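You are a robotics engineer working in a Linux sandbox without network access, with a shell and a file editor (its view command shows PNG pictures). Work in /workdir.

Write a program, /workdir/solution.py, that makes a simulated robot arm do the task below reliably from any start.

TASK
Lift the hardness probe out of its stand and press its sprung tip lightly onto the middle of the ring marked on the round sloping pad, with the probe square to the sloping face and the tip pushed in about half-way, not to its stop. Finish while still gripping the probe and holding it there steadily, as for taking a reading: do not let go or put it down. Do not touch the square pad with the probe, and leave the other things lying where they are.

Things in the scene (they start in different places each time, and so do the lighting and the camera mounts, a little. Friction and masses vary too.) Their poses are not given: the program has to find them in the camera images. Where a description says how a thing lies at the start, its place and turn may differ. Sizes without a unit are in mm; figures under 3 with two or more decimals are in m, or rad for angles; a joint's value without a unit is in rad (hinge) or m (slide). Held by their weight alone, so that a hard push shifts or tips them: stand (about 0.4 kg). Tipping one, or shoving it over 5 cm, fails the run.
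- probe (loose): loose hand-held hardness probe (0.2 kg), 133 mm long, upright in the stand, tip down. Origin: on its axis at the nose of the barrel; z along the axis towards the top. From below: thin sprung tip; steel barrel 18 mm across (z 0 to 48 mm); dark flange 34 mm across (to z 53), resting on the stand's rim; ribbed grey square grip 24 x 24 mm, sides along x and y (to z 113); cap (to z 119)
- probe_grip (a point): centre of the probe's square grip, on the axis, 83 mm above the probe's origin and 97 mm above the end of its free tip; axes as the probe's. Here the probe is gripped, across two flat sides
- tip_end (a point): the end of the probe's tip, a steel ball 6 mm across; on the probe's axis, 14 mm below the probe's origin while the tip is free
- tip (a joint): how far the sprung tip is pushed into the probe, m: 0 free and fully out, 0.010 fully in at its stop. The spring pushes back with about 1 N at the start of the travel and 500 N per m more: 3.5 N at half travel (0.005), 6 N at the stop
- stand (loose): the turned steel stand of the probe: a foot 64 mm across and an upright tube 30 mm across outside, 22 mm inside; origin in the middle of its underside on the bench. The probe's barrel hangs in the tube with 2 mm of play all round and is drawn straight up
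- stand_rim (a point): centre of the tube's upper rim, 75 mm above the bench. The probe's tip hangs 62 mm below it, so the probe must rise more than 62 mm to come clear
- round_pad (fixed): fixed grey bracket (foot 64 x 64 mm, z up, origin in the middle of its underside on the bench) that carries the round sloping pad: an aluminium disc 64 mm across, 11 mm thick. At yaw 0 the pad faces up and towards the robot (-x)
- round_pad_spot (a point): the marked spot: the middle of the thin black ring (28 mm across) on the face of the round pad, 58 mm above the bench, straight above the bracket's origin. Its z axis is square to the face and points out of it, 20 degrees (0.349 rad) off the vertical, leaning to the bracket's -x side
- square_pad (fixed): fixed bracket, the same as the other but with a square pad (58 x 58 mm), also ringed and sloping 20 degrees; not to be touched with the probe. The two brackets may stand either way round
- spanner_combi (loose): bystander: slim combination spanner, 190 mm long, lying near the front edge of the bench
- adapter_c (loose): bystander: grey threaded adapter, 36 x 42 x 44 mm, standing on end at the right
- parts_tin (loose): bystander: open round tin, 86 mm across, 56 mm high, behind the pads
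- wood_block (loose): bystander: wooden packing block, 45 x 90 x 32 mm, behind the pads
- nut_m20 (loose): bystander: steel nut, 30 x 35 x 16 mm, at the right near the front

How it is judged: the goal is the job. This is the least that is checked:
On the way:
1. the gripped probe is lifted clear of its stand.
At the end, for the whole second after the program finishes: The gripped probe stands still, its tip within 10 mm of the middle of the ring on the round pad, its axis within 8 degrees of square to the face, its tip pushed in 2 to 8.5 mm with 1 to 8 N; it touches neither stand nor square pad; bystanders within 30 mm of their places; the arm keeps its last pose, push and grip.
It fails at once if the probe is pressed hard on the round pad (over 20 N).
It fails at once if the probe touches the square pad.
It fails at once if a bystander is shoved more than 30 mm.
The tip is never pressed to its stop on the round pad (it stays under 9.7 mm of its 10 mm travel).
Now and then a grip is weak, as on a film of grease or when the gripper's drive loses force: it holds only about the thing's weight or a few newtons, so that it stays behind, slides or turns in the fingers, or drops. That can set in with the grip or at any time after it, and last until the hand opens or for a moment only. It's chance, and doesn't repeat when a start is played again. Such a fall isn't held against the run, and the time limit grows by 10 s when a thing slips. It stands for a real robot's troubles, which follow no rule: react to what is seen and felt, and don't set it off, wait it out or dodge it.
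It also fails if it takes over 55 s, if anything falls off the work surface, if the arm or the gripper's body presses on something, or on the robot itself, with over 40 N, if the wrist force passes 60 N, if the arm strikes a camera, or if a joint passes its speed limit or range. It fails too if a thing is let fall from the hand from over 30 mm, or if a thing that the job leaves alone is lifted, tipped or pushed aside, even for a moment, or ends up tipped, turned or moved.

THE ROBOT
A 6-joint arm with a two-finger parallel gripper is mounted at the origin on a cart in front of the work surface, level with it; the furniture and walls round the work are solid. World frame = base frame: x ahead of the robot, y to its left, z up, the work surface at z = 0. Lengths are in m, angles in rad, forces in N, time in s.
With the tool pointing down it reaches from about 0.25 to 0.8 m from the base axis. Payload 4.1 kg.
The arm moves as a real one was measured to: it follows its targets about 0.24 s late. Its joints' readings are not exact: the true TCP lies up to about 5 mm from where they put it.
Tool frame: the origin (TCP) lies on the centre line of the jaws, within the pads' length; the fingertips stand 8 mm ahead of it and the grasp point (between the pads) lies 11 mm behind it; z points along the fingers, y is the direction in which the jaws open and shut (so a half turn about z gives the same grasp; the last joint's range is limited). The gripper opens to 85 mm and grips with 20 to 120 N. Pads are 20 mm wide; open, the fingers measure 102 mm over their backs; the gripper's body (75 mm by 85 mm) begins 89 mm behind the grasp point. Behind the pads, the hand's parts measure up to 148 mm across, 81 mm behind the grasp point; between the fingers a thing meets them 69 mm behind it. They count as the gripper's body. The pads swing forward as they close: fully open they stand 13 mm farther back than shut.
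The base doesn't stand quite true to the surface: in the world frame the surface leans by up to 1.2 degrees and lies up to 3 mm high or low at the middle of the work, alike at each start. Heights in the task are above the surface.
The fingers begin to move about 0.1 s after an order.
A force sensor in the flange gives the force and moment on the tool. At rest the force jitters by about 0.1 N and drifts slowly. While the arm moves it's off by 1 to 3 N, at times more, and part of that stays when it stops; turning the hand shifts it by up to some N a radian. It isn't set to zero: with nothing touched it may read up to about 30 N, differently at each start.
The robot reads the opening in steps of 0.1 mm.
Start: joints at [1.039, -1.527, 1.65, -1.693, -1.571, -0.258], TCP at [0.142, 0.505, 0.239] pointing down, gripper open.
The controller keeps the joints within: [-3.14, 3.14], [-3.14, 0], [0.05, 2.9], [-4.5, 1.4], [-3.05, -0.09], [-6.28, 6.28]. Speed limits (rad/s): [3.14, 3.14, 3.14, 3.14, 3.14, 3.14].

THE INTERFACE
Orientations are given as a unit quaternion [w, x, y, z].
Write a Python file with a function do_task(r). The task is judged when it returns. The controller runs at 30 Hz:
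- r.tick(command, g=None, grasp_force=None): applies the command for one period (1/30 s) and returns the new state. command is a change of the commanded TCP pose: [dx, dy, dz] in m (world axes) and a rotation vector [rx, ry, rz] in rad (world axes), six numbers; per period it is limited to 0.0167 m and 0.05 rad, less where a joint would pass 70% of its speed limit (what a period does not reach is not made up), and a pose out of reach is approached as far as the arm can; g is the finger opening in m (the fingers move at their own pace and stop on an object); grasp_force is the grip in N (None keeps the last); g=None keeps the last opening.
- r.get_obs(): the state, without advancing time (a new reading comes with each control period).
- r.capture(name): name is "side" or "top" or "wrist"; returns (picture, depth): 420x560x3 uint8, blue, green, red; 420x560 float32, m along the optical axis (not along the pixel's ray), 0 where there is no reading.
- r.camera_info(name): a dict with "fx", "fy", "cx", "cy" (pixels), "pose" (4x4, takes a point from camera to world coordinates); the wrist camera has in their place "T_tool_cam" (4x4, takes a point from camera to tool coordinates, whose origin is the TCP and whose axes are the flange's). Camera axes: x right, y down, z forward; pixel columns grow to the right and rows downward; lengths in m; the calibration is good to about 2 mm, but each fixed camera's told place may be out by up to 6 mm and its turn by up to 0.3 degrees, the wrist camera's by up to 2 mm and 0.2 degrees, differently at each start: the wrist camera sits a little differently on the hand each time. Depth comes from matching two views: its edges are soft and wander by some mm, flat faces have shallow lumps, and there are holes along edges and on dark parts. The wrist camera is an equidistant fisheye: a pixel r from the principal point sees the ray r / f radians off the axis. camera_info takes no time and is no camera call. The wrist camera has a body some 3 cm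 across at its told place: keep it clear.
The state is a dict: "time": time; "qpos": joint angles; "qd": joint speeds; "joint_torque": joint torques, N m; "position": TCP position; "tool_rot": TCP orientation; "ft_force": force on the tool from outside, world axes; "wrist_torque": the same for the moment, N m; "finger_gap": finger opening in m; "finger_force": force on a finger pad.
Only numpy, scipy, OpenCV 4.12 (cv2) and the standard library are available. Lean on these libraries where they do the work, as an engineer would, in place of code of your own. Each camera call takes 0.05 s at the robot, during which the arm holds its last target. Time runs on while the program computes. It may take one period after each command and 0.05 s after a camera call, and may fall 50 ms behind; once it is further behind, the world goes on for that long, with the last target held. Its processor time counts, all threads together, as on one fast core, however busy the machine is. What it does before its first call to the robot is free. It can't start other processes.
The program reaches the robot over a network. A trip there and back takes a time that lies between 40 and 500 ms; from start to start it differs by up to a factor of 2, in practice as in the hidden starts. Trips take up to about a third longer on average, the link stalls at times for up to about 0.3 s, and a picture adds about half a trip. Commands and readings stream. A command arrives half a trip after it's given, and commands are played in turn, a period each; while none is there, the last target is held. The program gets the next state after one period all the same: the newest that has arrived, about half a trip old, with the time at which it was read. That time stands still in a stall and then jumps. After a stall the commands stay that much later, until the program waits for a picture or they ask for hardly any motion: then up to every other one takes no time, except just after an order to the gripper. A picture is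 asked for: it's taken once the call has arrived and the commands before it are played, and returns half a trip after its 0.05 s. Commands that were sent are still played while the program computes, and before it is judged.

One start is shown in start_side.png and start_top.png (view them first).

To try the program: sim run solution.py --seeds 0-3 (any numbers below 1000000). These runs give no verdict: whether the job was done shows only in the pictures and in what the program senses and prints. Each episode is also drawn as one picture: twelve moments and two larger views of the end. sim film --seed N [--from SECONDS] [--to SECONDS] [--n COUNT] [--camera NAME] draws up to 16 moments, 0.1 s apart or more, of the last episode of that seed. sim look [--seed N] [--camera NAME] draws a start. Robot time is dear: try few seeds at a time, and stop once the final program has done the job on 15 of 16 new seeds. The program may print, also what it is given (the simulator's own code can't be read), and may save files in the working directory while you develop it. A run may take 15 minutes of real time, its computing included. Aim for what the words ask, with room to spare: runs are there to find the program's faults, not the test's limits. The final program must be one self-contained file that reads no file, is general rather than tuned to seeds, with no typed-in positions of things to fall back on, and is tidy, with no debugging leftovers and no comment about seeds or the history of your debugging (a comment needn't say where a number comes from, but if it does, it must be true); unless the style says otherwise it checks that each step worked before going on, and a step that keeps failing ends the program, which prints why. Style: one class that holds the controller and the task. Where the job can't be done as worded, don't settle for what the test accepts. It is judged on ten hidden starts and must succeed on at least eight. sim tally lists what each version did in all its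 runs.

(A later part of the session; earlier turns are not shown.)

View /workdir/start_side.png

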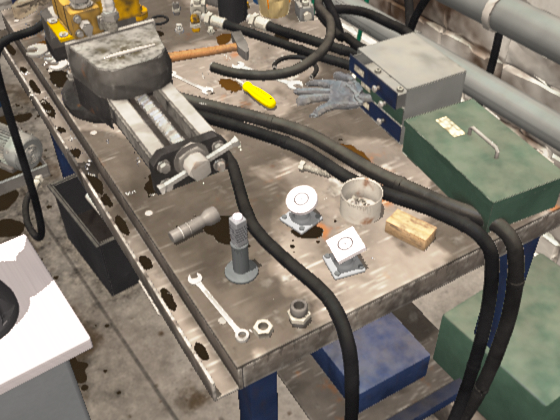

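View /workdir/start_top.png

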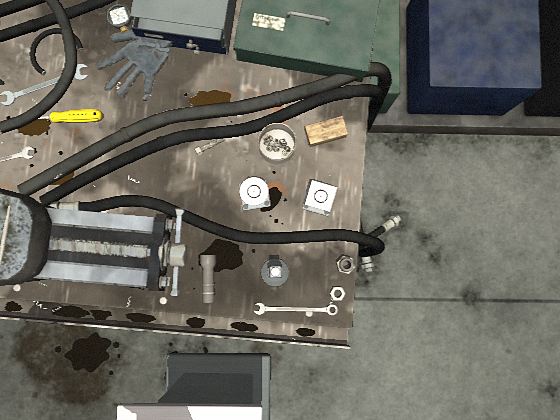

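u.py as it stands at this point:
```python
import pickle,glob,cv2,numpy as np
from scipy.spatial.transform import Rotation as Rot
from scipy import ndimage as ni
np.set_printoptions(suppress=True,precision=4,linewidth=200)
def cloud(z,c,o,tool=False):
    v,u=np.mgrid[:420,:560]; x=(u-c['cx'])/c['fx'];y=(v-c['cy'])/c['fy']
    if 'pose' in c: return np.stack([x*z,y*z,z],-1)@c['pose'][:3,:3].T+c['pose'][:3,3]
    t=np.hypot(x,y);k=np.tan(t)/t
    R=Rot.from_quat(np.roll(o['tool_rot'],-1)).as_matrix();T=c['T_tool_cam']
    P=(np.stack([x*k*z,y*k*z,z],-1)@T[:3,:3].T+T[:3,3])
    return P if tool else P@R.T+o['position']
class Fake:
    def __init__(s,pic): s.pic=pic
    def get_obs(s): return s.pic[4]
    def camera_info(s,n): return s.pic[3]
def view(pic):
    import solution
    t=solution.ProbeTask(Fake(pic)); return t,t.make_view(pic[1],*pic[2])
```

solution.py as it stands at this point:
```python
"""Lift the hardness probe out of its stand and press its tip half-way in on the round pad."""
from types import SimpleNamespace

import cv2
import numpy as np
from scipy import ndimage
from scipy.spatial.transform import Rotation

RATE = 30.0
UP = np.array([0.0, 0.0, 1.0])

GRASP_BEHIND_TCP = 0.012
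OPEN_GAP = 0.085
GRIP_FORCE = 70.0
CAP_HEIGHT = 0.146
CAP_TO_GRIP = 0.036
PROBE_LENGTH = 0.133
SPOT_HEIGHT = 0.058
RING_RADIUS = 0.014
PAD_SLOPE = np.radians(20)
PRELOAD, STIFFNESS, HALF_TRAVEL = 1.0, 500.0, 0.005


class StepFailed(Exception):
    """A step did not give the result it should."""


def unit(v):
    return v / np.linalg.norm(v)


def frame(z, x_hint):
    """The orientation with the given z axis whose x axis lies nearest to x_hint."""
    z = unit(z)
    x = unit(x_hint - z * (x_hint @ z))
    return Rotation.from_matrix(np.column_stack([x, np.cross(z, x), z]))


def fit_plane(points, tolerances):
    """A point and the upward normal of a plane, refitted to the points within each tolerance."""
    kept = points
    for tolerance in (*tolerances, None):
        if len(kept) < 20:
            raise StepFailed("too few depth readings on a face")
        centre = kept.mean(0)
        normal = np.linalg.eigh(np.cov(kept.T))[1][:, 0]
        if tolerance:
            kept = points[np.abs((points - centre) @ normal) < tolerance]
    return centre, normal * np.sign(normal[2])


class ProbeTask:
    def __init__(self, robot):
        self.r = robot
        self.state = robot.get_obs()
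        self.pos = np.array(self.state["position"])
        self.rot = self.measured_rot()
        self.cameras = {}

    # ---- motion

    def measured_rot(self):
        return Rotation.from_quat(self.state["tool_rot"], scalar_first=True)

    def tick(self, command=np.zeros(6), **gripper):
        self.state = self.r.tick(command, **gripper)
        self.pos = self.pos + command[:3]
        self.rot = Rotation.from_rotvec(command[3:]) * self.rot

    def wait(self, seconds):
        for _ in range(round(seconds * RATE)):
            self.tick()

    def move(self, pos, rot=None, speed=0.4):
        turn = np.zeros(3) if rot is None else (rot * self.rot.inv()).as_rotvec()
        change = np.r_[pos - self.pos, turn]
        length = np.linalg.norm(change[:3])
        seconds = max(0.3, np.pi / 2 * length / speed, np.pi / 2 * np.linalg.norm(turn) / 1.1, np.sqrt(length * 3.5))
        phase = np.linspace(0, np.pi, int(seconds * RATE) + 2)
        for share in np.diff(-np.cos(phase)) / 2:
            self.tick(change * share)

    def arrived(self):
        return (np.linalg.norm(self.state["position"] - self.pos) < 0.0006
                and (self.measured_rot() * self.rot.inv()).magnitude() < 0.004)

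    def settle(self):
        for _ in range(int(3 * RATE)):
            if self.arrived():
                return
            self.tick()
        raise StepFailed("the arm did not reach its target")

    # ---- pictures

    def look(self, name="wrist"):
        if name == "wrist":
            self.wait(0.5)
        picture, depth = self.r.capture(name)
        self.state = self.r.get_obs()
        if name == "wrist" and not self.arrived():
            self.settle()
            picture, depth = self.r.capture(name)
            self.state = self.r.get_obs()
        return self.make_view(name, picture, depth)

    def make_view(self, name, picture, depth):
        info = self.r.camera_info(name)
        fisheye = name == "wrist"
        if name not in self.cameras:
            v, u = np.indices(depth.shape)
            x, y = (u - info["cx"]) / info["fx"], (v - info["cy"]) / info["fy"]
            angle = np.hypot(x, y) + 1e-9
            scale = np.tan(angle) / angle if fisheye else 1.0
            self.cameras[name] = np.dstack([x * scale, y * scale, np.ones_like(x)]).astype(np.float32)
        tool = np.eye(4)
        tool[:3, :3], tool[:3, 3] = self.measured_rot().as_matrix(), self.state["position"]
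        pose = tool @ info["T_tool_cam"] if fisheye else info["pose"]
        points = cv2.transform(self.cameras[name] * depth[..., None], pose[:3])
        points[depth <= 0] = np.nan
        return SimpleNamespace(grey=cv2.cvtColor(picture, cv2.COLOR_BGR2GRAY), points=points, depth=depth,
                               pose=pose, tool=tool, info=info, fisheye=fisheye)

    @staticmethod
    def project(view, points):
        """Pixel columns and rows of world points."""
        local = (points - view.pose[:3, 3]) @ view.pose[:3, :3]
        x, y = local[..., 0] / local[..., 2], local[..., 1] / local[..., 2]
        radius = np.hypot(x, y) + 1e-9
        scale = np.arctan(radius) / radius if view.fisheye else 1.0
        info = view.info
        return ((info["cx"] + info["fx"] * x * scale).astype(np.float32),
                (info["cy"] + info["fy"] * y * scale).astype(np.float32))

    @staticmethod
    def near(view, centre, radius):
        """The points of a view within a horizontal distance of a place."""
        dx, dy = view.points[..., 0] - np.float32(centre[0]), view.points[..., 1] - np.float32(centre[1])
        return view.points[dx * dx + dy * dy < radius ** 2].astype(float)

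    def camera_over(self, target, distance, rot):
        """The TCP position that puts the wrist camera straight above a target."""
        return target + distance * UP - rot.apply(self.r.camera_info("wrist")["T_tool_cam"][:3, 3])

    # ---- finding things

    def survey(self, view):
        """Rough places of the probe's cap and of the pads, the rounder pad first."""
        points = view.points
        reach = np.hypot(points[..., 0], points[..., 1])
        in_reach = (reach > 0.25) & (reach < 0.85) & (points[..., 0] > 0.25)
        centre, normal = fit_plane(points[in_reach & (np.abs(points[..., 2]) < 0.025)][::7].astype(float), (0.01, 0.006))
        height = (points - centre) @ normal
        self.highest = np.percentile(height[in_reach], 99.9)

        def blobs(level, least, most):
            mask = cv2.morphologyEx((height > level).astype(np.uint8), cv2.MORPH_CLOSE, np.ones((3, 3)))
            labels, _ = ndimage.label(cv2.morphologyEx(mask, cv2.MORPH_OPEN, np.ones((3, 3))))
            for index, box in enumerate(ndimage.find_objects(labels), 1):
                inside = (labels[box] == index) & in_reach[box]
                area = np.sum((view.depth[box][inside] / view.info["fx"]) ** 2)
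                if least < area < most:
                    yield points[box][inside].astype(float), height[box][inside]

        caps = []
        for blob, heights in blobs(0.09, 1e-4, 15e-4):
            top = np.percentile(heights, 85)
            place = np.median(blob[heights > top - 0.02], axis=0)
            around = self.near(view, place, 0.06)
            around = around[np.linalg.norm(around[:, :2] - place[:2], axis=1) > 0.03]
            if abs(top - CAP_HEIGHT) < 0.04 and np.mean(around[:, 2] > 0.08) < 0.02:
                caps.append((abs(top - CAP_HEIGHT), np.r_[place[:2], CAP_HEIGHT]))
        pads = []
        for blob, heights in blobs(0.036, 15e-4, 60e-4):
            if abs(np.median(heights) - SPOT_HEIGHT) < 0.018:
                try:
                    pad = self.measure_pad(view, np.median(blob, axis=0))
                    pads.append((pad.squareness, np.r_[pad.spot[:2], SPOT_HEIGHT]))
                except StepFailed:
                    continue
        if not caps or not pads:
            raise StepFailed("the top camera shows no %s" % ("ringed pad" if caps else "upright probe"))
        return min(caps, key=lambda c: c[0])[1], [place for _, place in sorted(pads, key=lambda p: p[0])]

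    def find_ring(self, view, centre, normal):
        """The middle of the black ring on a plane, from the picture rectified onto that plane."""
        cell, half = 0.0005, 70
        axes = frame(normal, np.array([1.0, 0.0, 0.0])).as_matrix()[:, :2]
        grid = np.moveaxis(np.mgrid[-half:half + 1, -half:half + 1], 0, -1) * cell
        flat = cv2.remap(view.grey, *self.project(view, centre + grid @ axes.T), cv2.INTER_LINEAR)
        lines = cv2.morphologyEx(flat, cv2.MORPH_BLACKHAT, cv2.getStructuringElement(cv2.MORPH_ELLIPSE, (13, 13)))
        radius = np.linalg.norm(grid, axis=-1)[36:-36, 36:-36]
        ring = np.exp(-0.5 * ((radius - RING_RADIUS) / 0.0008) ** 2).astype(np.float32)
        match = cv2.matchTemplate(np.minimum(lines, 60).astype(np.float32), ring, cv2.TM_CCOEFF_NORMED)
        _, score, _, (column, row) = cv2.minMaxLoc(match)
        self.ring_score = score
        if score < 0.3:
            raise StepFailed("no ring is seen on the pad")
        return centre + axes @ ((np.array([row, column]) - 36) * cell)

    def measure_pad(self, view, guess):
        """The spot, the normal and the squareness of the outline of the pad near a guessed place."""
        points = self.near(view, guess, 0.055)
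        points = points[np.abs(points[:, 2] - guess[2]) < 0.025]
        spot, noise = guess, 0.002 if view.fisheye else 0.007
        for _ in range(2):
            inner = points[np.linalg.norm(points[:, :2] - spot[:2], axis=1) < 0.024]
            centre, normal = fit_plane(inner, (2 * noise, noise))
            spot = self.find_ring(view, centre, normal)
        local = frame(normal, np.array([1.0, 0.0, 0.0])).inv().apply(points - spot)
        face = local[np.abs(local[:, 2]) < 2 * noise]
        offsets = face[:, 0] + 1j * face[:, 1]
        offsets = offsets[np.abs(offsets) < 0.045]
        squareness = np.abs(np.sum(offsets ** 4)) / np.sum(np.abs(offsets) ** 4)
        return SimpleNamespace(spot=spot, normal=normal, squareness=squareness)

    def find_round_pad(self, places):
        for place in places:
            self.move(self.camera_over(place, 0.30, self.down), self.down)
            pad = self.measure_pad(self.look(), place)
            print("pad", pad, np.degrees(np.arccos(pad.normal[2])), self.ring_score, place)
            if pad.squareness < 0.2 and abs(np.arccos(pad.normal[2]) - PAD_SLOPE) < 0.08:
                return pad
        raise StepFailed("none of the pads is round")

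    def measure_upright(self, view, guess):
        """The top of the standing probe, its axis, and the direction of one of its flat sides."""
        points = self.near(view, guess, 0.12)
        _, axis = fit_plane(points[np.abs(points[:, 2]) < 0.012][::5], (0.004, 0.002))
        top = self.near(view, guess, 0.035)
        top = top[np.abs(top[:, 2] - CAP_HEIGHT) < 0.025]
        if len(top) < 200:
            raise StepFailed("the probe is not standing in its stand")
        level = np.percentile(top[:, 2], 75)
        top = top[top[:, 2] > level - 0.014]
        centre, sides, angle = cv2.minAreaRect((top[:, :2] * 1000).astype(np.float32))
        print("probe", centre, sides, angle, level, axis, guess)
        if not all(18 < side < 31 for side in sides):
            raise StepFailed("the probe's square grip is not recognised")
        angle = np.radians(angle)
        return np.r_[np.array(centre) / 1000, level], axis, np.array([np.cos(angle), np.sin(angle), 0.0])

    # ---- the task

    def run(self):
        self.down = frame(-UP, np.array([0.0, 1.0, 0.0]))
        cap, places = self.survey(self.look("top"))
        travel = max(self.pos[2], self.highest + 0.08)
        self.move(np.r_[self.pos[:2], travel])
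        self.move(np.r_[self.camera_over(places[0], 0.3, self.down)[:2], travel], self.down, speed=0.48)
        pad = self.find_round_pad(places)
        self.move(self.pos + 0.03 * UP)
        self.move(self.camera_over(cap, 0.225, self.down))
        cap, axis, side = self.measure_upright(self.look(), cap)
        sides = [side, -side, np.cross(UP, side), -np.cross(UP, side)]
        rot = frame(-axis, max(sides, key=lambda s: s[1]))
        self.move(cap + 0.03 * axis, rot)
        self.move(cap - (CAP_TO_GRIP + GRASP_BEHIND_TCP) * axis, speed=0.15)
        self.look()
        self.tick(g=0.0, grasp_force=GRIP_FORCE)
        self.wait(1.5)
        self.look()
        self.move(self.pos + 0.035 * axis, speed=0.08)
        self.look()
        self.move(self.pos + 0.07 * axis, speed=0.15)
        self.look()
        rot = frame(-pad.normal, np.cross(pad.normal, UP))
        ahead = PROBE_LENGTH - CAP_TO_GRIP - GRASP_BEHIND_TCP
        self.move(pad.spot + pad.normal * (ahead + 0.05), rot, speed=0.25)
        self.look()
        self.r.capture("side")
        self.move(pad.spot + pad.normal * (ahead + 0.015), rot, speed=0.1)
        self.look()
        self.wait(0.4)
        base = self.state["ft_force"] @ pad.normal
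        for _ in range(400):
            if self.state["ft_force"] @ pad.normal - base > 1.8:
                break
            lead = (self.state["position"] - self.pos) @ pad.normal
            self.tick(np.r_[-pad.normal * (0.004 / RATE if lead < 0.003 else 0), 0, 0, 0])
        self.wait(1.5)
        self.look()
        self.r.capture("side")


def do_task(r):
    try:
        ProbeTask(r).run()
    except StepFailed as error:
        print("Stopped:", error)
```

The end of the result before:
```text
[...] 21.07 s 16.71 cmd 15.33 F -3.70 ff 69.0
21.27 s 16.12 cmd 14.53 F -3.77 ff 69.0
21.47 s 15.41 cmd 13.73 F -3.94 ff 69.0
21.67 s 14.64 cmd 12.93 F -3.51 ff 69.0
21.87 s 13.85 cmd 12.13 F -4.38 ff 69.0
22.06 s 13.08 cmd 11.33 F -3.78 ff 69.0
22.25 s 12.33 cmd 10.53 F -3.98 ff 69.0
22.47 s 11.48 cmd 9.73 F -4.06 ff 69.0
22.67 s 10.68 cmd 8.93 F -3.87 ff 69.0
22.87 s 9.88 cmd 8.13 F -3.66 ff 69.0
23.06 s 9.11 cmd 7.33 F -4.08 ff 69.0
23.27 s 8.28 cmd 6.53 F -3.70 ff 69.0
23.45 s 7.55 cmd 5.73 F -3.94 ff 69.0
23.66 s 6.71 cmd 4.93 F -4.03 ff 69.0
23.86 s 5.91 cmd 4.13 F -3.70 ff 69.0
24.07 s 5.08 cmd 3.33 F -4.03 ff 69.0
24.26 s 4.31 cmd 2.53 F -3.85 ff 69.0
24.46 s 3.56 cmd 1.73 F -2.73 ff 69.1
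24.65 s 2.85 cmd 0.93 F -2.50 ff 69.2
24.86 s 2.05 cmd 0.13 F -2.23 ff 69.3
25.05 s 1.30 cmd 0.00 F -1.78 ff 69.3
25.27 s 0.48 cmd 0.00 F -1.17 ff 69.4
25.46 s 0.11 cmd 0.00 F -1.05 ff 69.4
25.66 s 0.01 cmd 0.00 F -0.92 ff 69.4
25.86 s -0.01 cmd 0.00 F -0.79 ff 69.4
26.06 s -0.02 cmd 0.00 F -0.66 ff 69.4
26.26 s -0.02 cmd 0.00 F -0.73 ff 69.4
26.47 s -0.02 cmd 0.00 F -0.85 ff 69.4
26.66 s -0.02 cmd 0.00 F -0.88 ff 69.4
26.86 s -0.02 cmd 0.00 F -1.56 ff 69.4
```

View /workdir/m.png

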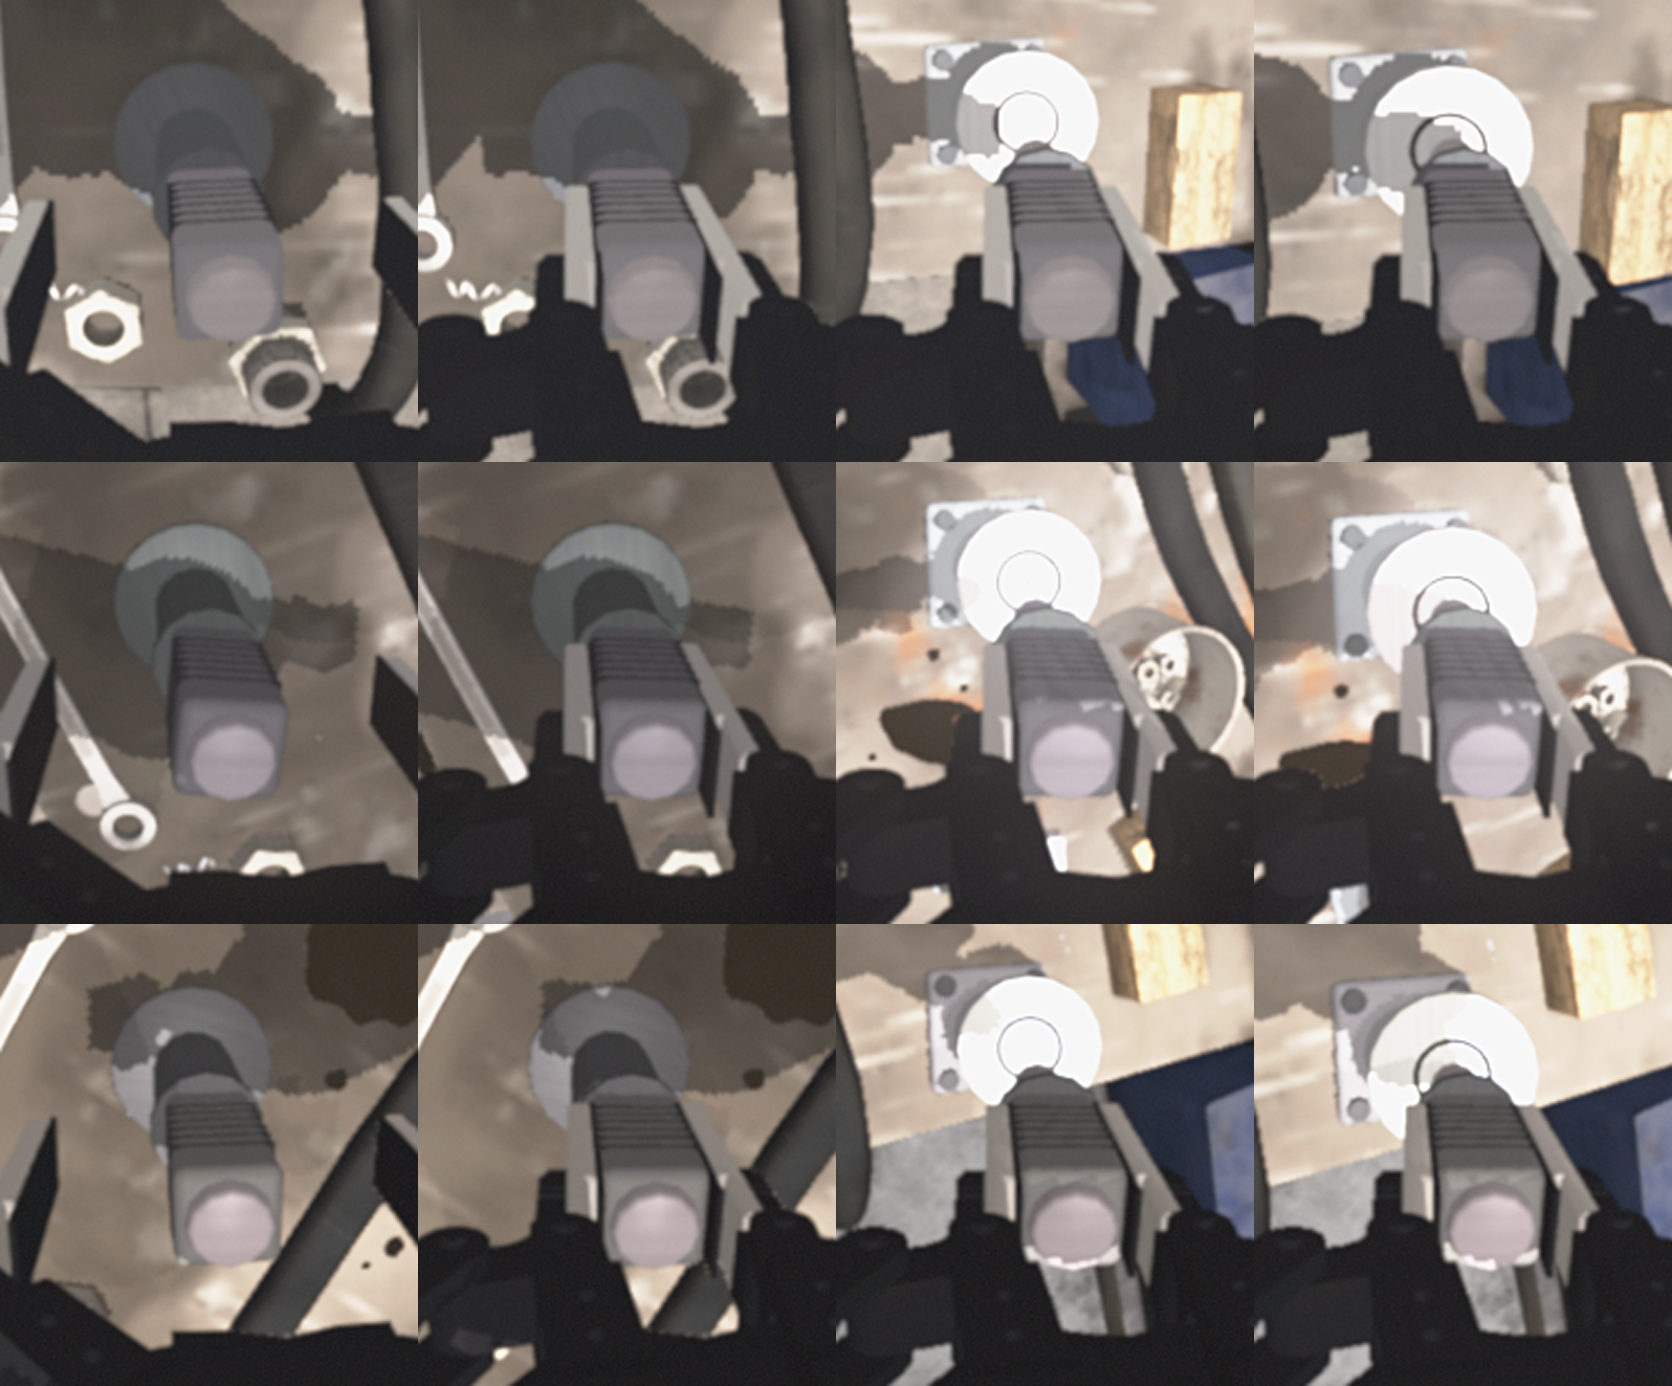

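```bash
cd /workdir; cat > v.py <<'E'
from u import *
rows=[]
for f in ['219363490','219370461','219366292']:
    D=pickle.load(open(f'data/r_{f}.pkl','rb'))
    W=[p for p in D['pics'] if p[1]=='wrist']; row=[]
    for i in (2,4,-3,-1):
        _,_,(im,z),c,o=W[i]; P=cloud(z,c,o,True); Q=P[(z>0)&(abs(P[...,1])<.007)]
        g=np.full((620,400,3),255,np.uint8); f=lambda x,z:(int(200+x*3.5),int(250+z*3.5))
        for a,b,w in((-48,-42,10),(-42,18,12),(18,23,17),(23,71,9),(71,85,3)): cv2.rectangle(g,f(-w,a),f(w,b),(0,0,255))
        for q in Q*1000: cv2.circle(g,f(q[0],q[2]),0,(0,0,0))
        row.append(g)
    rows.append(np.hstack(row))
cv2.imwrite('m.png',np.vstack(rows))
E
python3 v.py
```

View /workdir/m.png

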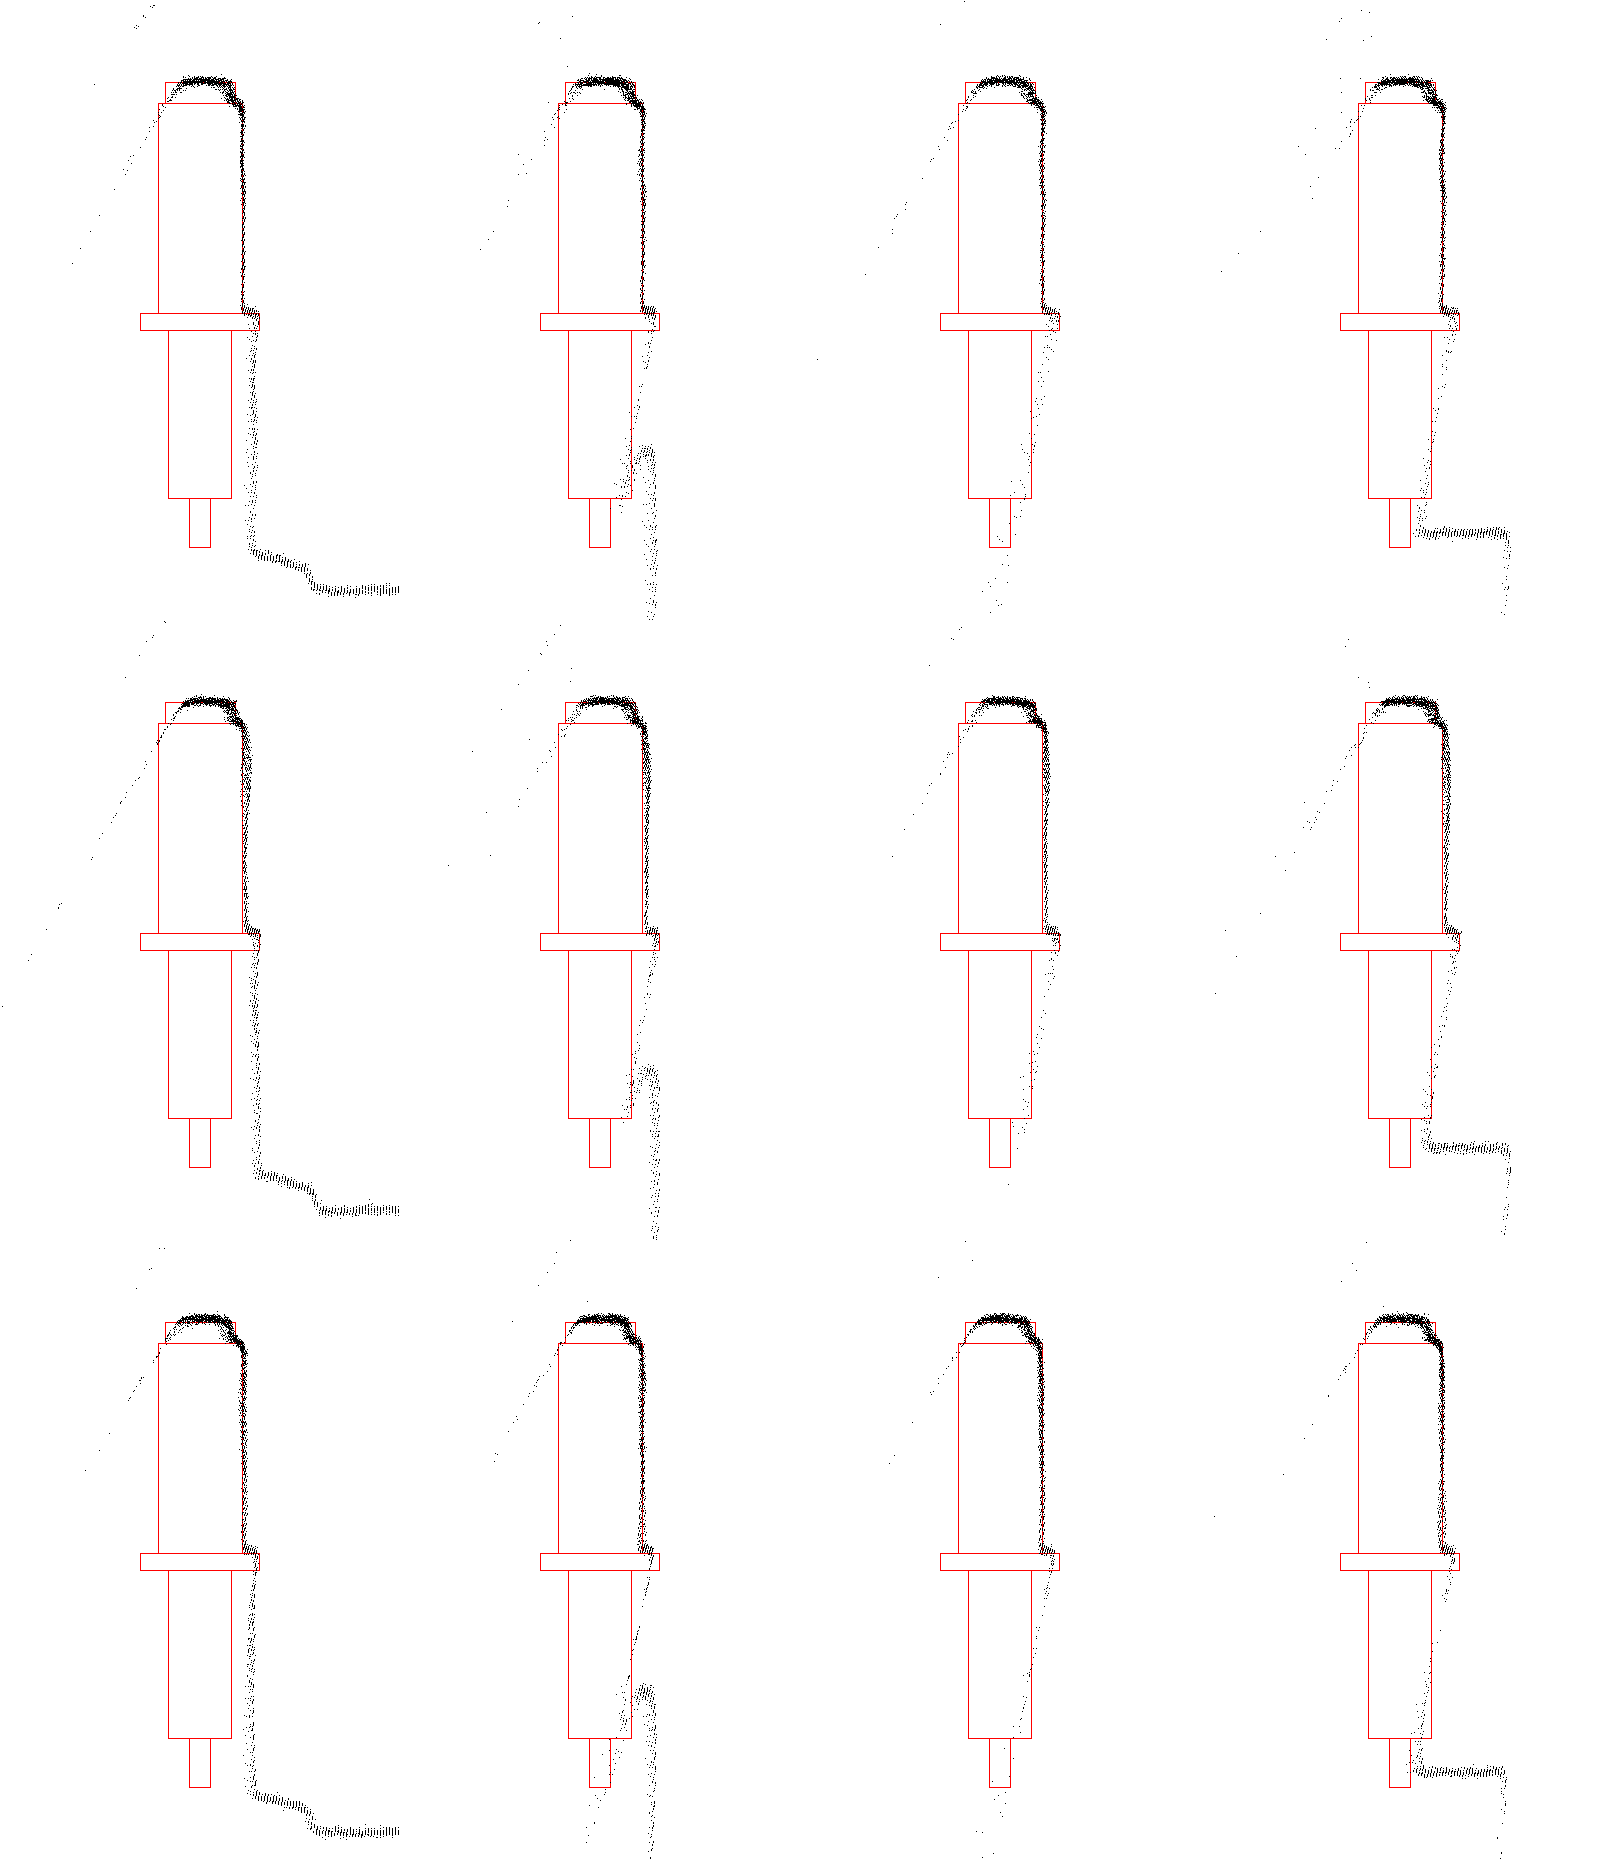

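```bash
cd /workdir; cat > ed.py <<'E'
s=open('solution.py').read()
a=s.index("    # ---- the task"); 
s=s[:a]+'''    def measure_hold(self, view, angle):
        """Where the probe sits in the hand: its side outline fitted to the depth slice between the jaws."""
        if not HELD_GAP[0] < self.state["finger_gap"] < HELD_GAP[1]:
            raise ProbeLost("the probe is not between the fingers")
        local = cv2.transform(view.points, np.linalg.inv(view.tool)[:3])
        x, y, z = np.moveaxis(local, -1, 0)
        section = local[(np.abs(y) < 0.006) & (np.abs(x) < 0.06) & (z > -0.068) & (z < 0.06)][:, ::2].astype(float)
        if len(section) < 200:
            raise ProbeLost("the probe is not seen in the hand")
        section = section[np.unique(np.round(section / 0.001), axis=0, return_index=True)[1]]

        def misfit(pose):
            cos, sin = np.cos(pose[2]), np.sin(pose[2])
            return self.outline.query((section - pose[:2]) @ [[cos, sin], [-sin, cos]], distance_upper_bound=0.01)[0].clip(0, 0.01)

        starts = [np.array([0.0, -GRASP_BEHIND_TCP, turn]) - (CAP_TO_GRIP - slide) * np.array([np.sin(turn), np.cos(turn), 0])
                  for turn in angle + np.radians([-16, -8, 0, 8, 16, 24]) for slide in np.arange(-0.012, 0.045, 0.004)]
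        starts.sort(key=lambda pose: misfit(pose).clip(0, 0.004).sum())
        fit = min((least_squares(misfit, start, loss="cauchy", f_scale=0.001, x_scale=[1, 1, 30], max_nfev=15) for start in starts[:2]),
                  key=lambda result: result.cost)
        print("hold", fit.x[:2].round(4), np.degrees(fit.x[2]).round(1), np.sum(fit.fun < 0.0015), len(section), self.state["time"], self.state["finger_force"])
        if np.sum(fit.fun < 0.0015) < 60:
            raise StepFailed("the probe's pose in the hand cannot be made out")
        cap, angle = np.array([fit.x[0], 0.0, fit.x[1]]), fit.x[2]
        axis = np.array([np.sin(angle), 0.0, np.cos(angle)])
        return SimpleNamespace(cap=cap, axis=axis, angle=angle, tip=cap + PROBE_LENGTH * axis)

    def update_spot(self, view):
        """Measure the spot again past the held probe, so that both are seen in the same picture."""
        pad = self.pad
        points = self.near(view, pad.spot, 0.027)
        offsets = (points - pad.spot) @ pad.normal
        offsets = offsets[np.abs(offsets) < 0.008]
        if len(offsets) < 100:
            raise StepFailed("the round pad is not seen past the probe")
        pad.spot = pad.spot + np.median(offsets) * pad.normal
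        ring, score = self.find_ring(view, pad.spot, pad.normal)
        print("spot", (np.median(offsets) * 1000).round(1), ((ring - pad.spot) * 1000).round(1), round(score, 2))
        if score > RING_SCORE and np.linalg.norm(ring - pad.spot) < 0.008:
            pad.spot = ring

    # ---- handling the probe

    def inspect(self):
        view = self.look()
        self.hold = self.measure_hold(view, self.hold.angle)
        return view

    def tip(self):
        """Where the end of the free tip is, by the last reading."""
        return self.state["position"] + self.measured_rot().apply(self.hold.tip)

    def place_tip(self, target, outward, across, speed):
        """Bring the tip to a target, with the probe along outward and the tool's x axis towards across."""
        rot = frame(-outward, across) * Rotation.from_euler("y", -self.hold.angle)
        self.move(target - rot.apply(self.hold.tip), rot, speed)

    def force_along(self, direction, seconds):
        readings = []
        for _ in range(round(seconds * RATE)):
            self.tick()
            readings.append(self.state["ft_force"] @ direction)
        return np.mean(readings)

    def creep(self, outward, distance, force_limit):
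        """Advance against outward until a force is felt; gives that fact and the (travel, force) readings.

        The command never leads the last reading by much, which bounds the overshoot at any network delay.
        """
        start = self.pos
        zero = self.force_along(outward, 0.4)
        trace = [(0.0, zero)] * 4
        for _ in range(int(10 * RATE)):
            travel, ordered = (start - self.state["position"]) @ outward, (start - self.pos) @ outward
            trace.append((travel, self.state["ft_force"] @ outward))
            if np.median([force for _, force in trace[-5:]]) - zero > force_limit:
                return True, trace
            if travel > distance - 0.0006:
                break
            step = np.clip(min(travel + CREEP_LEAD, distance) - ordered, 0, CREEP_SPEED / RATE)
            self.tick(np.r_[-outward * step, 0, 0, 0])
        return False, trace

    def close_hand(self):
        self.tick(g=0.0, grasp_force=GRIP_FORCE)
        for _ in range(int(2.5 * RATE)):
            self.tick()
            if self.state["finger_gap"] < HELD_GAP[1] and self.state["finger_force"] > GRIP_FORCE / 2:
                return True
        return False

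    def open_hand(self):
        self.tick(g=OPEN_GAP)
        for _ in range(int(3 * RATE)):
            self.tick()
            if self.state["finger_gap"] > OPEN_GAP - 0.02:
                return
        raise StepFailed("the hand did not open")

    def take_from_stand(self, guess):
        """Grip the standing probe and draw it out; put it back if it moves in the fingers."""
        self.move(self.camera_over(guess, 0.225, self.down), self.down)
        cap, axis, side = self.measure_upright(self.look(), guess)
        side = max([side, -side, np.cross(UP, side), -np.cross(UP, side)], key=lambda s: s[1])
        self.seat = SimpleNamespace(tip=cap - PROBE_LENGTH * axis, axis=axis, side=side)
        self.move(cap + 0.025 * axis, frame(-axis, side))
        self.wait(0.2)
        self.move(cap - (CAP_TO_GRIP + GRASP_BEHIND_TCP) * axis, speed=0.15)
        self.settle()
        if not self.close_hand():
            self.let_go()
            raise ProbeLost("the grip did not build up")
        self.hold = SimpleNamespace(angle=0.0)
        for rise in (0.025, LIFT - 0.025):
            self.move(self.pos + rise * axis, speed=0.15)
            self.inspect()
            slide = self.hold.cap[2] + CAP_TO_GRIP + GRASP_BEHIND_TCP
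            if abs(slide) > 0.004 or abs(self.hold.angle) > 0.08:
                self.put_back()
                raise ProbeLost("the probe slipped as it was lifted")

    def let_go(self):
        self.open_hand()
        self.move(np.r_[self.pos[:2], max(self.pos[2], CAP_HEIGHT + 0.04)], speed=0.2)

    def put_back(self):
        """Lower the held probe into its stand, feeling for the rim, and let go."""
        seat = self.seat
        if (self.tip() - seat.tip) @ seat.axis > BARREL - 0.002:
            self.place_tip(seat.tip + (BARREL + 0.004) * seat.axis, seat.axis, seat.side, 0.1)
            self.settle()
            if self.creep(seat.axis, 0.009, 4.0)[0]:
                self.move(self.pos + 0.04 * seat.axis, speed=0.1)
                raise StepFailed("the probe does not enter its stand")
        self.place_tip(seat.tip + 0.002 * seat.axis, seat.axis, seat.side, 0.08)
        self.settle()
        self.let_go()

    def press(self):
        """Set the tip on the spot and push it half-way in."""
        normal = self.pad.normal
        across = np.cross(normal, UP)
        for standoff, speed in ((HOVER, 0.25), (STANDOFF, 0.1)):
            self.place_tip(self.pad.spot + standoff * normal, normal, across, speed)
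            self.update_spot(self.inspect())
        gap, aside, tilt = self.tip_error()
        if abs(gap - STANDOFF) > 0.003 or aside > 0.002 or tilt > 0.03:
            self.place_tip(self.pad.spot + STANDOFF * normal, normal, across, 0.05)
            self.settle()
            gap = STANDOFF
        start, first_tip = self.pos, self.hold.tip
        touched, trace = self.creep(normal, gap + 0.007, 1.8)
        if not touched:
            raise StepFailed("the pad was not felt where it was seen")
        contact, zero = self.fit_spring(trace)
        print("contact", gap, contact, zero, trace[0][1], (start - self.pos) @ normal)
        self.move(start - (contact + HALF_TRAVEL) * normal, speed=0.01)
        for _ in range(4):
            self.settle()
            by_force = (self.force_along(normal, 0.5) - zero - PRELOAD) / STIFFNESS
            self.update_spot(self.inspect())
            gap, aside, tilt = self.tip_error()
            by_travel = (start - self.pos) @ normal - contact + (self.hold.tip - first_tip) @ self.hold.axis
            pushed = np.median([by_force, by_travel, -gap])
            print("pushed", np.round(np.array([by_force, by_travel, -gap]) * 1000, 1), aside, tilt)
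            if aside > 0.005 or tilt > 0.07:
                raise StepFailed("the probe has moved off the spot")
            if abs(pushed - HALF_TRAVEL) < 0.001:
                print("Holding: tip %.1f mm in, %.1f mm off the spot, %.1f degrees off square."
                      % (pushed * 1000, aside * 1000, np.degrees(tilt)))
                return
            self.move(self.pos + np.clip(pushed - HALF_TRAVEL, -0.003, 0.005) * normal, speed=0.01)
        raise StepFailed("the tip does not stay half-way in")

    def tip_error(self):
        """Height of the free tip over the pad, its distance sideways from the spot, and the probe's tilt."""
        normal = self.pad.normal
        offset = self.tip() - self.pad.spot
        tilt = np.arccos(np.clip(-self.measured_rot().apply(self.hold.axis) @ normal, -1, 1))
        return offset @ normal, np.linalg.norm(np.cross(offset, normal)), tilt

    @staticmethod
    def fit_spring(trace):
        """The travel at first touch and the sensor's zero that best explain the readings by the spring's law."""
        travel, force = np.array(trace).T
        recent = travel > travel[-1] - 0.007
        contacts = travel[-1] - np.arange(0, 0.005, 0.0001)
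        pushed = travel[recent] - contacts[:, None]
        zeros = force[recent] - np.where(pushed > 0, PRELOAD + STIFFNESS * pushed, 0)
        best = np.argmin(zeros.var(axis=1))
        return contacts[best], zeros[best].mean()

    # ---- the task

    def run(self):
        cap, places = self.survey(self.look("top"))
        travel = max(self.pos[2], self.highest + 0.08)
        self.move(np.r_[self.pos[:2], travel])
        self.move(np.r_[self.camera_over(places[0], 0.3, self.down)[:2], travel], self.down, speed=0.48)
        self.pad = self.find_round_pad(places)
        self.move(self.pos + 0.03 * UP)
        for _ in range(3):
            try:
                self.take_from_stand(cap)
                self.press()
                return
            except ProbeLost as error:
                print("Again:", error)
                self.r.capture("side")
                self.let_go()


def do_task(r):
    try:
        ProbeTask(r).run()
    except StepFailed as error:
        print("Stopped:", error)
'''
s=s.replace('''        self.ring_score = score
        if score < 0.3:
            raise StepFailed("no ring is seen on the pad")
        return centre + axes @ ((np.array([row, column]) - 36) * cell)''','''        return centre + axes @ ((np.array([row, column]) - 36) * cell), score''')
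s=s.replace('''            spot = self.find_ring(view, centre, normal)
''','''            spot, score = self.find_ring(view, centre, normal)
        if score < RING_SCORE:
            raise StepFailed("no ring is seen on the pad")
''').replace(", self.ring_score, place",", place")
s=s.replace('''PRELOAD, STIFF''','''HELD_GAP = (0.020, 0.028)
BARREL = 0.048
LIFT = 0.105
HOVER, STANDOFF = 0.05, 0.008
CREEP_SPEED, CREEP_LEAD = 0.004, 0.003
RING_SCORE = 0.35
OUTLINE = np.array([(-7, 0), (8, 0), (10, 5), (12, 7), (12, 66), (17, 66), (17, 71)]) / 1000
PRELOAD, STIFF''')
s=s.replace('''def unit(v)''','''class ProbeLost(StepFailed):
    """The probe is no longer in the hand."""


def unit(v)''')
s=s.replace('''        self.cameras = {}
''','''        self.cameras = {}
        self.down = frame(-UP, np.array([0.0, 1.0, 0.0]))
        self.outline = cKDTree(np.vstack([np.linspace(a, b, int(np.linalg.norm(b - a) / 0.0001))
                                          for a, b in zip(OUTLINE, OUTLINE[1:])]))
''')
s=s.replace("from scipy.spatial.transform","from scipy.optimize import least_squares\nfrom scipy.spatial import cKDTree\nfrom scipy.spatial.transform")
open('solution.py','w').write(s)
E
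python3 ed.py; cat > v.py <<'E'
from u import *
import time
for f in ['219363490','219370461','219366292']:
    D=pickle.load(open(f'data/r_{f}.pkl','rb'))
    W=[p for p in D['pics'] if p[1]=='wrist']
    t,v=view(W[0]); t0,v0=view(D['pics'][0]); pad=t.measure_pad(v,t0.survey(v0)[1][0])
    for i,p in enumerate(W[3:]):
        t,v=view(p); a=time.time(); t.hold=t.measure_hold(v,0); b=time.time()-a
        if i>2: t.pad=pad; t.update_spot(v); print(np.array(t.tip_error())*1000,b)
E
python3 v.py
```

```text
hold [ 0.0002 -0.0476] 0.0 209 359 12.3667 70.07675478631882
hold [ 0.0003 -0.0475] 0.1 208 327 13.9917 69.41810015922783
hold [ 0.0003 -0.0476] -0.1 213 297 15.675 69.4100917738524
hold [ 0.0004 -0.0476] -0.1 206 308 17.4083 69.364942790221
spot 1.8 [-0.5 -0.  -0.2] 0.77
[47.5419  0.4453  1.3855] 0.03499770164489746
hold [ 0.0006 -0.0476] -0.8 193 296 19.3333 69.3606413038151
spot -0.1 [-0.5 -0.  -0.2] 0.58
[12.6655  1.1562 12.952 ] 0.03590512275695801
hold [ 0.0005 -0.0476] -0.5 213 308 26.4 69.67362356542253
spot 0.2 [0. 0. 0.] 0.6
[-4.4418  0.8993  7.8204] 0.03564620018005371
hold [ 0.0015 -0.0476] -0.2 219 349 12.4417 68.15351590510545
hold [ 0.0013 -0.0476] 0.1 208 328 14.1083 67.66325287160726
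hold [ 0.0015 -0.0476] -0.2 218 294 15.8167 67.6607460233572
hold [ 0.0013 -0.0476] -0.1 194 282 18.1417 67.56614675192395
spot 2.8 [0.9 0.5 0.3] 0.72
[46.654   1.3387  1.4389] 0.03309965133666992
hold [ 0.0012 -0.0475] 0.2 206 310 20.2333 67.55677895074768
spot -0.0 [-0.5 -0.5 -0.1] 0.54
[11.5687  1.7863  3.899 ] 0.032190799713134766
hold [ 0.0014 -0.0476] -0.1 212 329 27.5083 67.90498423659301
spot 0.2 [-0.5  0.5 -0.2] 0.52
[-5.959   0.6263  2.3055] 0.0352632999420166
hold [ 0.     -0.0482] -0.0 241 360 12.85 69.69570279121399
hold [ 0.0002 -0.0481] 0.0 220 330 14.4583 69.08438801765442
hold [-0.0001 -0.0482] 0.0 230 319 16.0833 69.09060001373291
hold [-0.0004 -0.0481] 0.5 226 297 18.3583 68.95604252815247
spot 1.9 [ 0.9 -1.   0.4] 0.9
[48.038   2.4108  9.9725] 0.032887935638427734
hold [-0.     -0.0484] -0.3 227 292 20.2167 68.95917892456055
spot 0.1 [-0.5 -0.  -0.2] 0.63
[13.2466  1.0984  4.1465] 0.03317093849182129
hold [ 0.0001 -0.0482] -0.1 219 299 27.3083 69.43819999694824
spot 0.3 [ 0.   0.5 -0. ] 0.66
[-4.1465  0.7895  1.5491] 0.03585100173950195
```

```bash
cd /workdir; cat solution.py rec.py > dev.py; sim run dev.py --seeds 6-13 | grep -v drawn | cut -c1-170
```

```text
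seed 6: ran (26.02 s, 0.05 s of it while the program computed)
  peaks (forces smoothed over 0.04 s; joint_speed as a share of its limit): {'wrist_N': 5.23, 'joint_speed': 0.42}
  printed:
    pad namespace(spot=array([ 0.62397119, -0.29417551,  0.05759707]), normal=array([-0.31811452, -0.08621599,  0.94412391]), squareness=np.float64(0.01503396056631986)) 
    probe (453.044189453125, -244.0775909423828) (23.18296241760254, 22.9202880859375) 78.6100082397461 0.14742548763751984 [0.01103562 0.00576752 0.99992247] [ 0.4482201
    hold [ 0.0005 -0.0479] -0.1 196 344 13.025 69.66566338474877
    hold [ 0.0006 -0.0478] -0.0 195 309 14.95 69.66485618403567
    hold [ 0.0005 -0.0479] -0.2 200 320 16.9333 69.54908615721706
    spot 1.4 [ 0.  -1.  -0.1] 0.87
    hold [ 0.0004 -0.048 ] 0.2 194 290 18.65 69.55278993868887
    spot -0.3 [-0.5  0.5 -0.1] 0.7
    contact 0.008200498532394558 0.008596908252549633 -0.26381374615148784 -0.3039667111533067 0.013200000000000517
    hold [ 0.0006 -0.0479] -0.1 199 326 24.5667 69.95319859388928
    spot 0.5 [0. 0. 0.] 0.64
    pushed [4.8 5.1 5.9] 0.00034546269212225815 0.0019092349440417043
    Holding: tip 5.1 mm in, 0.3 mm off the spot, 0.1 degrees off square.
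    data/r_219634317.pkl
seed 7: ran (23.75 s)
  peaks (forces smoothed over 0.04 s; joint_speed as a share of its limit): {'wrist_N': 5.08, 'joint_speed': 0.37}
  printed:
    pad namespace(spot=array([ 0.6589196 , -0.08507428,  0.053923  ]), normal=array([-0.3230474 ,  0.0724471 ,  0.94360574]), squareness=np.float64(0.039777076734990986))
    probe (447.25830078125, -157.87338256835938) (23.41343116760254, 23.632736206054688) 17.651803970336914 0.14588724076747894 [0.0057887  0.00332753 0.99997771] [ 0.448
    hold [-0.     -0.0484] 0.5 222 327 11.3667 69.2998472086606
    hold [ 0.     -0.0484] 0.3 221 313 13.3083 69.29826082914133
    hold [ 0.0002 -0.0485] -0.2 222 306 15.425 69.12783636356494
    spot 2.6 [0.5 0.  0.2] 0.78
    hold [-0.0001 -0.0484] 0.1 216 320 16.9833 69.19996689707091
    spot 0.2 [-0.5 -0.  -0.2] 0.58
    contact 0.007501533599183108 0.00800125574569476 -1.1329063382432853 -1.2831378290596231 0.011200000000000137
    hold [-0.0003 -0.0485] 0.6 221 308 22.3333 69.75686303093426
    spot 0.2 [0. 0. 0.] 0.59
    pushed [5.7 4.9 5.5] 0.001662606375853928 0.014884130421464987
    Holding: tip 5.5 mm in, 1.7 mm off the spot, 0.9 degrees off square.
    data/r_219634715.pkl
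seed 8: ran (25.53 s, 0.18 s of it while the program computed)
  peaks (forces smoothed over 0.04 s; joint_speed as a share of its limit): {'wrist_N': 5.56, 'joint_speed': 0.39}
  printed:
    pad namespace(spot=array([ 0.65041642, -0.27225869,  0.05646433]), normal=array([-0.32798634,  0.07939728,  0.94134002]), squareness=np.float64(0.010447213596139402))
    probe (447.4896545410156, -162.66796875) (23.496910095214844, 23.16324806213379) 54.3534049987793 0.14662082493305206 [0.00567979 0.00233287 0.99998115] [ 0.44460194 
    hold [-0.0006 -0.048 ] -0.1 191 326 12.9917 68.83358548628166
    hold [-0.0005 -0.0478] -0.3 196 327 14.8333 68.83548624347895
    hold [-0.0007 -0.048 ] -0.6 203 307 16.9583 68.66721873666393
    spot 1.3 [ 0.  -0.5  0. ] 0.89
    hold [-0.0006 -0.0477] -0.0 221 309 18.5417 68.71955727401655
    spot 0.1 [-0.9  0.5 -0.4] 0.63
    contact 0.007591361523523997 0.008679729869598956 1.9564126515265796 1.6918871175691648 0.012000000000000725
    hold [-0.0005 -0.048 ] -0.5 203 306 24.025 69.27330821563373
    spot 0.3 [0. 0. 0.] 0.63
    pushed [5.  4.7 5.9] 0.001040895227095162 0.001998338931177929
    Holding: tip 5.0 mm in, 1.0 mm off the spot, 0.1 degrees off square.
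    data/r_219637445.pkl
seed 9: ran (23.82 s)
  peaks (forces smoothed over 0.04 s; joint_speed as a share of its limit): {'wrist_N': 5.25, 'joint_speed': 0.37}
  printed:
    pad namespace(spot=array([ 0.64104714, -0.04384159,  0.05813468]), normal=array([-0.32758778,  0.04968065,  0.94351369]), squareness=np.float64(0.020057197107445968))
    probe (443.88409423828125, -153.88478088378906) (22.40042495727539, 23.097305297851562) 56.86943435668945 0.14822611212730408 [ 0.00637747 -0.00103731  0.99997913] [ 
    hold [-0.0007 -0.0474] -0.6 215 363 11.425 69.4557273387909
    hold [-0.001  -0.0473] -0.2 213 313 13.1583 69.45525169372559
    hold [-0.0012 -0.0474] 0.0 219 322 15.2333 69.48194146156311
    spot 1.8 [-0.5 -0.  -0.2] 0.77
    hold [-0.0012 -0.0473] 0.3 196 298 16.725 69.48207378387451
    spot -0.2 [-0.9 -0.  -0.3] 0.63
    contact 0.008033429411039567 0.009353783677333681 -3.015271622288123 -3.054433165951146 0.013066666666666744
    hold [-0.0012 -0.0474] -0.1 208 300 22.4167 69.86896991729736
    spot 0.2 [0. 0. 0.] 0.62
    pushed [4.6 4.9 6.4] 0.0009577338468575837 0.0017929617393767213
    Holding: tip 4.9 mm in, 1.0 mm off the spot, 0.1 degrees off square.
    data/r_219632305.pkl
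seed 10: ran (25.18 s, 0.12 s of it while the program computed)
  peaks (forces smoothed over 0.04 s; joint_speed as a share of its limit): {'wrist_N': 5.47, 'joint_speed': 0.38}
  printed:
    pad namespace(spot=array([ 0.64250288, -0.09575712,  0.0545579 ]), normal=array([-0.33269854,  0.05237226,  0.94157784]), squareness=np.float64(0.02347386592032854)) 
    probe (442.984375, -256.1942138671875) (23.512069702148438, 23.26260757446289) 89.7955322265625 0.14606241881847382 [0.01191804 0.0047534  0.99991768] [ 0.44215988 -0
    hold [ 0.0005 -0.0477] -0.4 197 341 11.55 69.49482393384329
    hold [ 0.0006 -0.0478] -1.0 197 286 13.4167 69.52946740560265
    hold [ 0.0005 -0.0476] -0.8 198 285 15.7333 28.941128253936768
    spot 2.3 [ 0.   0.5 -0. ] 0.79
    hold [ 0.0008 -0.0447] -1.5 214 288 17.2583 76.10854625701904
    spot -0.0 [0. 0. 0.] 0.59
    contact 0.008 0.009177740982006157 2.02819090985171 1.7104206750757704 0.012533333333334883
    hold [ 0.0007 -0.0448] -1.1 203 278 23.7083 76.7146360874176
    spot 0.1 [-0.5 -0.  -0.2] 0.59
    pushed [4.6 4.9 6.2] 0.000976238477722549 0.0065799855712100645
    Holding: tip 4.9 mm in, 1.0 mm off the spot, 0.4 degrees off square.
    data/r_219681168.pkl
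seed 11: ran (25.07 s, 0.27 s of it while the program computed)
  peaks (forces smoothed over 0.04 s; joint_speed as a share of its limit): {'wrist_N': 4.94, 'joint_speed': 0.37}
  printed:
    pad namespace(spot=array([ 0.65140645, -0.07326065,  0.05625989]), normal=array([-3.37553023e-01,  3.06329688e-04,  9.41306466e-01]), squareness=np.float64(0.05206254
    probe (454.141845703125, -265.3045959472656) (21.738895416259766, 24.13726806640625) 63.421878814697266 0.14640479907393456 [0.0067329  0.00542489 0.99996262] [ 0.442
    hold [ 0.0001 -0.0475] 0.4 215 360 12.075 69.5185375213623
    hold [ 0.0003 -0.0475] 0.1 198 310 13.8417 69.51985716819763
    hold [ 0.0003 -0.0475] 0.1 202 308 16.3583 69.41025853157043
    spot 1.8 [ 0.   0.5 -0. ] 0.88
    hold [ 0.0003 -0.0475] 0.1 217 328 17.9583 69.41800832748413
    spot -0.1 [-0.5 -0.5 -0.2] 0.72
    contact 0.007895848558975786 0.009142846658503076 -3.6067399671349816 -3.85291257845763 0.012133333333333152
    hold [ 0.0003 -0.0475] 0.1 203 331 23.5667 69.93795990943909
    spot 0.1 [-0.5 -0.  -0.2] 0.68
    pushed [4.4 4.9 6.2] 0.0010547322667774847 0.0011624333279134848
    Holding: tip 4.9 mm in, 1.1 mm off the spot, 0.1 degrees off square.
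    data/r_219681408.pkl
seed 12: ran (24.21 s, 0.28 s of it while the program computed)
  peaks (forces smoothed over 0.04 s; joint_speed as a share of its limit): {'wrist_N': 6.25, 'joint_speed': 0.4}
  printed:
    pad namespace(spot=array([ 0.61716113, -0.14815279,  0.06011093]), normal=array([-0.33491887, -0.01424836,  0.94213923]), squareness=np.float64(0.016402549970315497))
    probe (448.8917236328125, -150.18289184570312) (23.097280502319336, 22.57576560974121) 19.044485092163086 0.149445079267025 [0.00741986 0.00207678 0.99997032] [ 0.446
    hold [ 0.0009 -0.0469] -0.4 196 345 11.7333 67.7135527437531
    hold [ 0.001 -0.047] -0.8 203 308 13.5 67.7087212043989
    hold [ 0.0009 -0.0472] -0.4 211 301 15.2333 67.74911041182236
    spot 1.4 [-0.9  0.5 -0.3] 0.75
    hold [ 0.001  -0.0471] -0.9 196 287 16.875 67.79769707764217
    spot -0.1 [-0.5 -0.5 -0.2] 0.56
    contact 0.007751157539224523 0.009585590150152309 -4.918661058457885 -4.904965439847849 0.014000000000001463
    hold [ 0.0008 -0.0471] -0.5 205 318 22.7083 68.08102174562919
    spot 0.1 [-0.5  0.  -0.2] 0.6
    pushed [4.6 4.9 6.7] 0.0008801860387762748 0.0013008595064348703
    Holding: tip 4.9 mm in, 0.9 mm off the spot, 0.1 degrees off square.
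    data/r_219684457.pkl
seed 13: ran (25.52 s, 0.38 s of it while the program computed)
  peaks (forces smoothed over 0.04 s; joint_speed as a share of its limit): {'wrist_N': 5.44, 'joint_speed': 0.37}
  printed:
    pad namespace(spot=array([ 0.65845236, -0.04669801,  0.05901108]), normal=array([-0.3268491 , -0.06914143,  0.94254397]), squareness=np.float64(0.02775110492055297)) 
    probe (447.92657470703125, -216.00039672851562) (23.865272521972656, 23.24168586730957) 18.409690856933594 0.14926132932305336 [0.0075472  0.00245314 0.99996851] [ 0.
    hold [ 0.0003 -0.0469] 0.3 207 357 11.7167 69.4744884967804
    hold [ 0.0002 -0.0467] 0.7 214 318 13.5083 69.47507858276367
    hold [ 0.0003 -0.0469] 0.7 212 322 16.0833 69.46916699409485
    spot 2.2 [-1.4  0.5 -0.5] 0.68
    hold [ 0.0003 -0.0469] 0.5 216 340 17.725 69.46922779083252
    spot -0.4 [-0.5  0.  -0.2] 0.73
    contact 0.008261886055772454 0.01002666913934995 0.6114326159790943 0.7655621969357602 0.01463452478157737
    hold [ 0.0003 -0.0468] 0.5 206 297 24.0083 69.8803174495697
    spot 0.1 [ 0.  -0.5 -0. ] 0.69
    pushed [4.8 5.1 6.8] 0.0005385927186254025 0.003659324926375425
    Holding: tip 5.1 mm in, 0.5 mm off the spot, 0.2 degrees off square.
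    data/r_219683160.pkl
8 run
```

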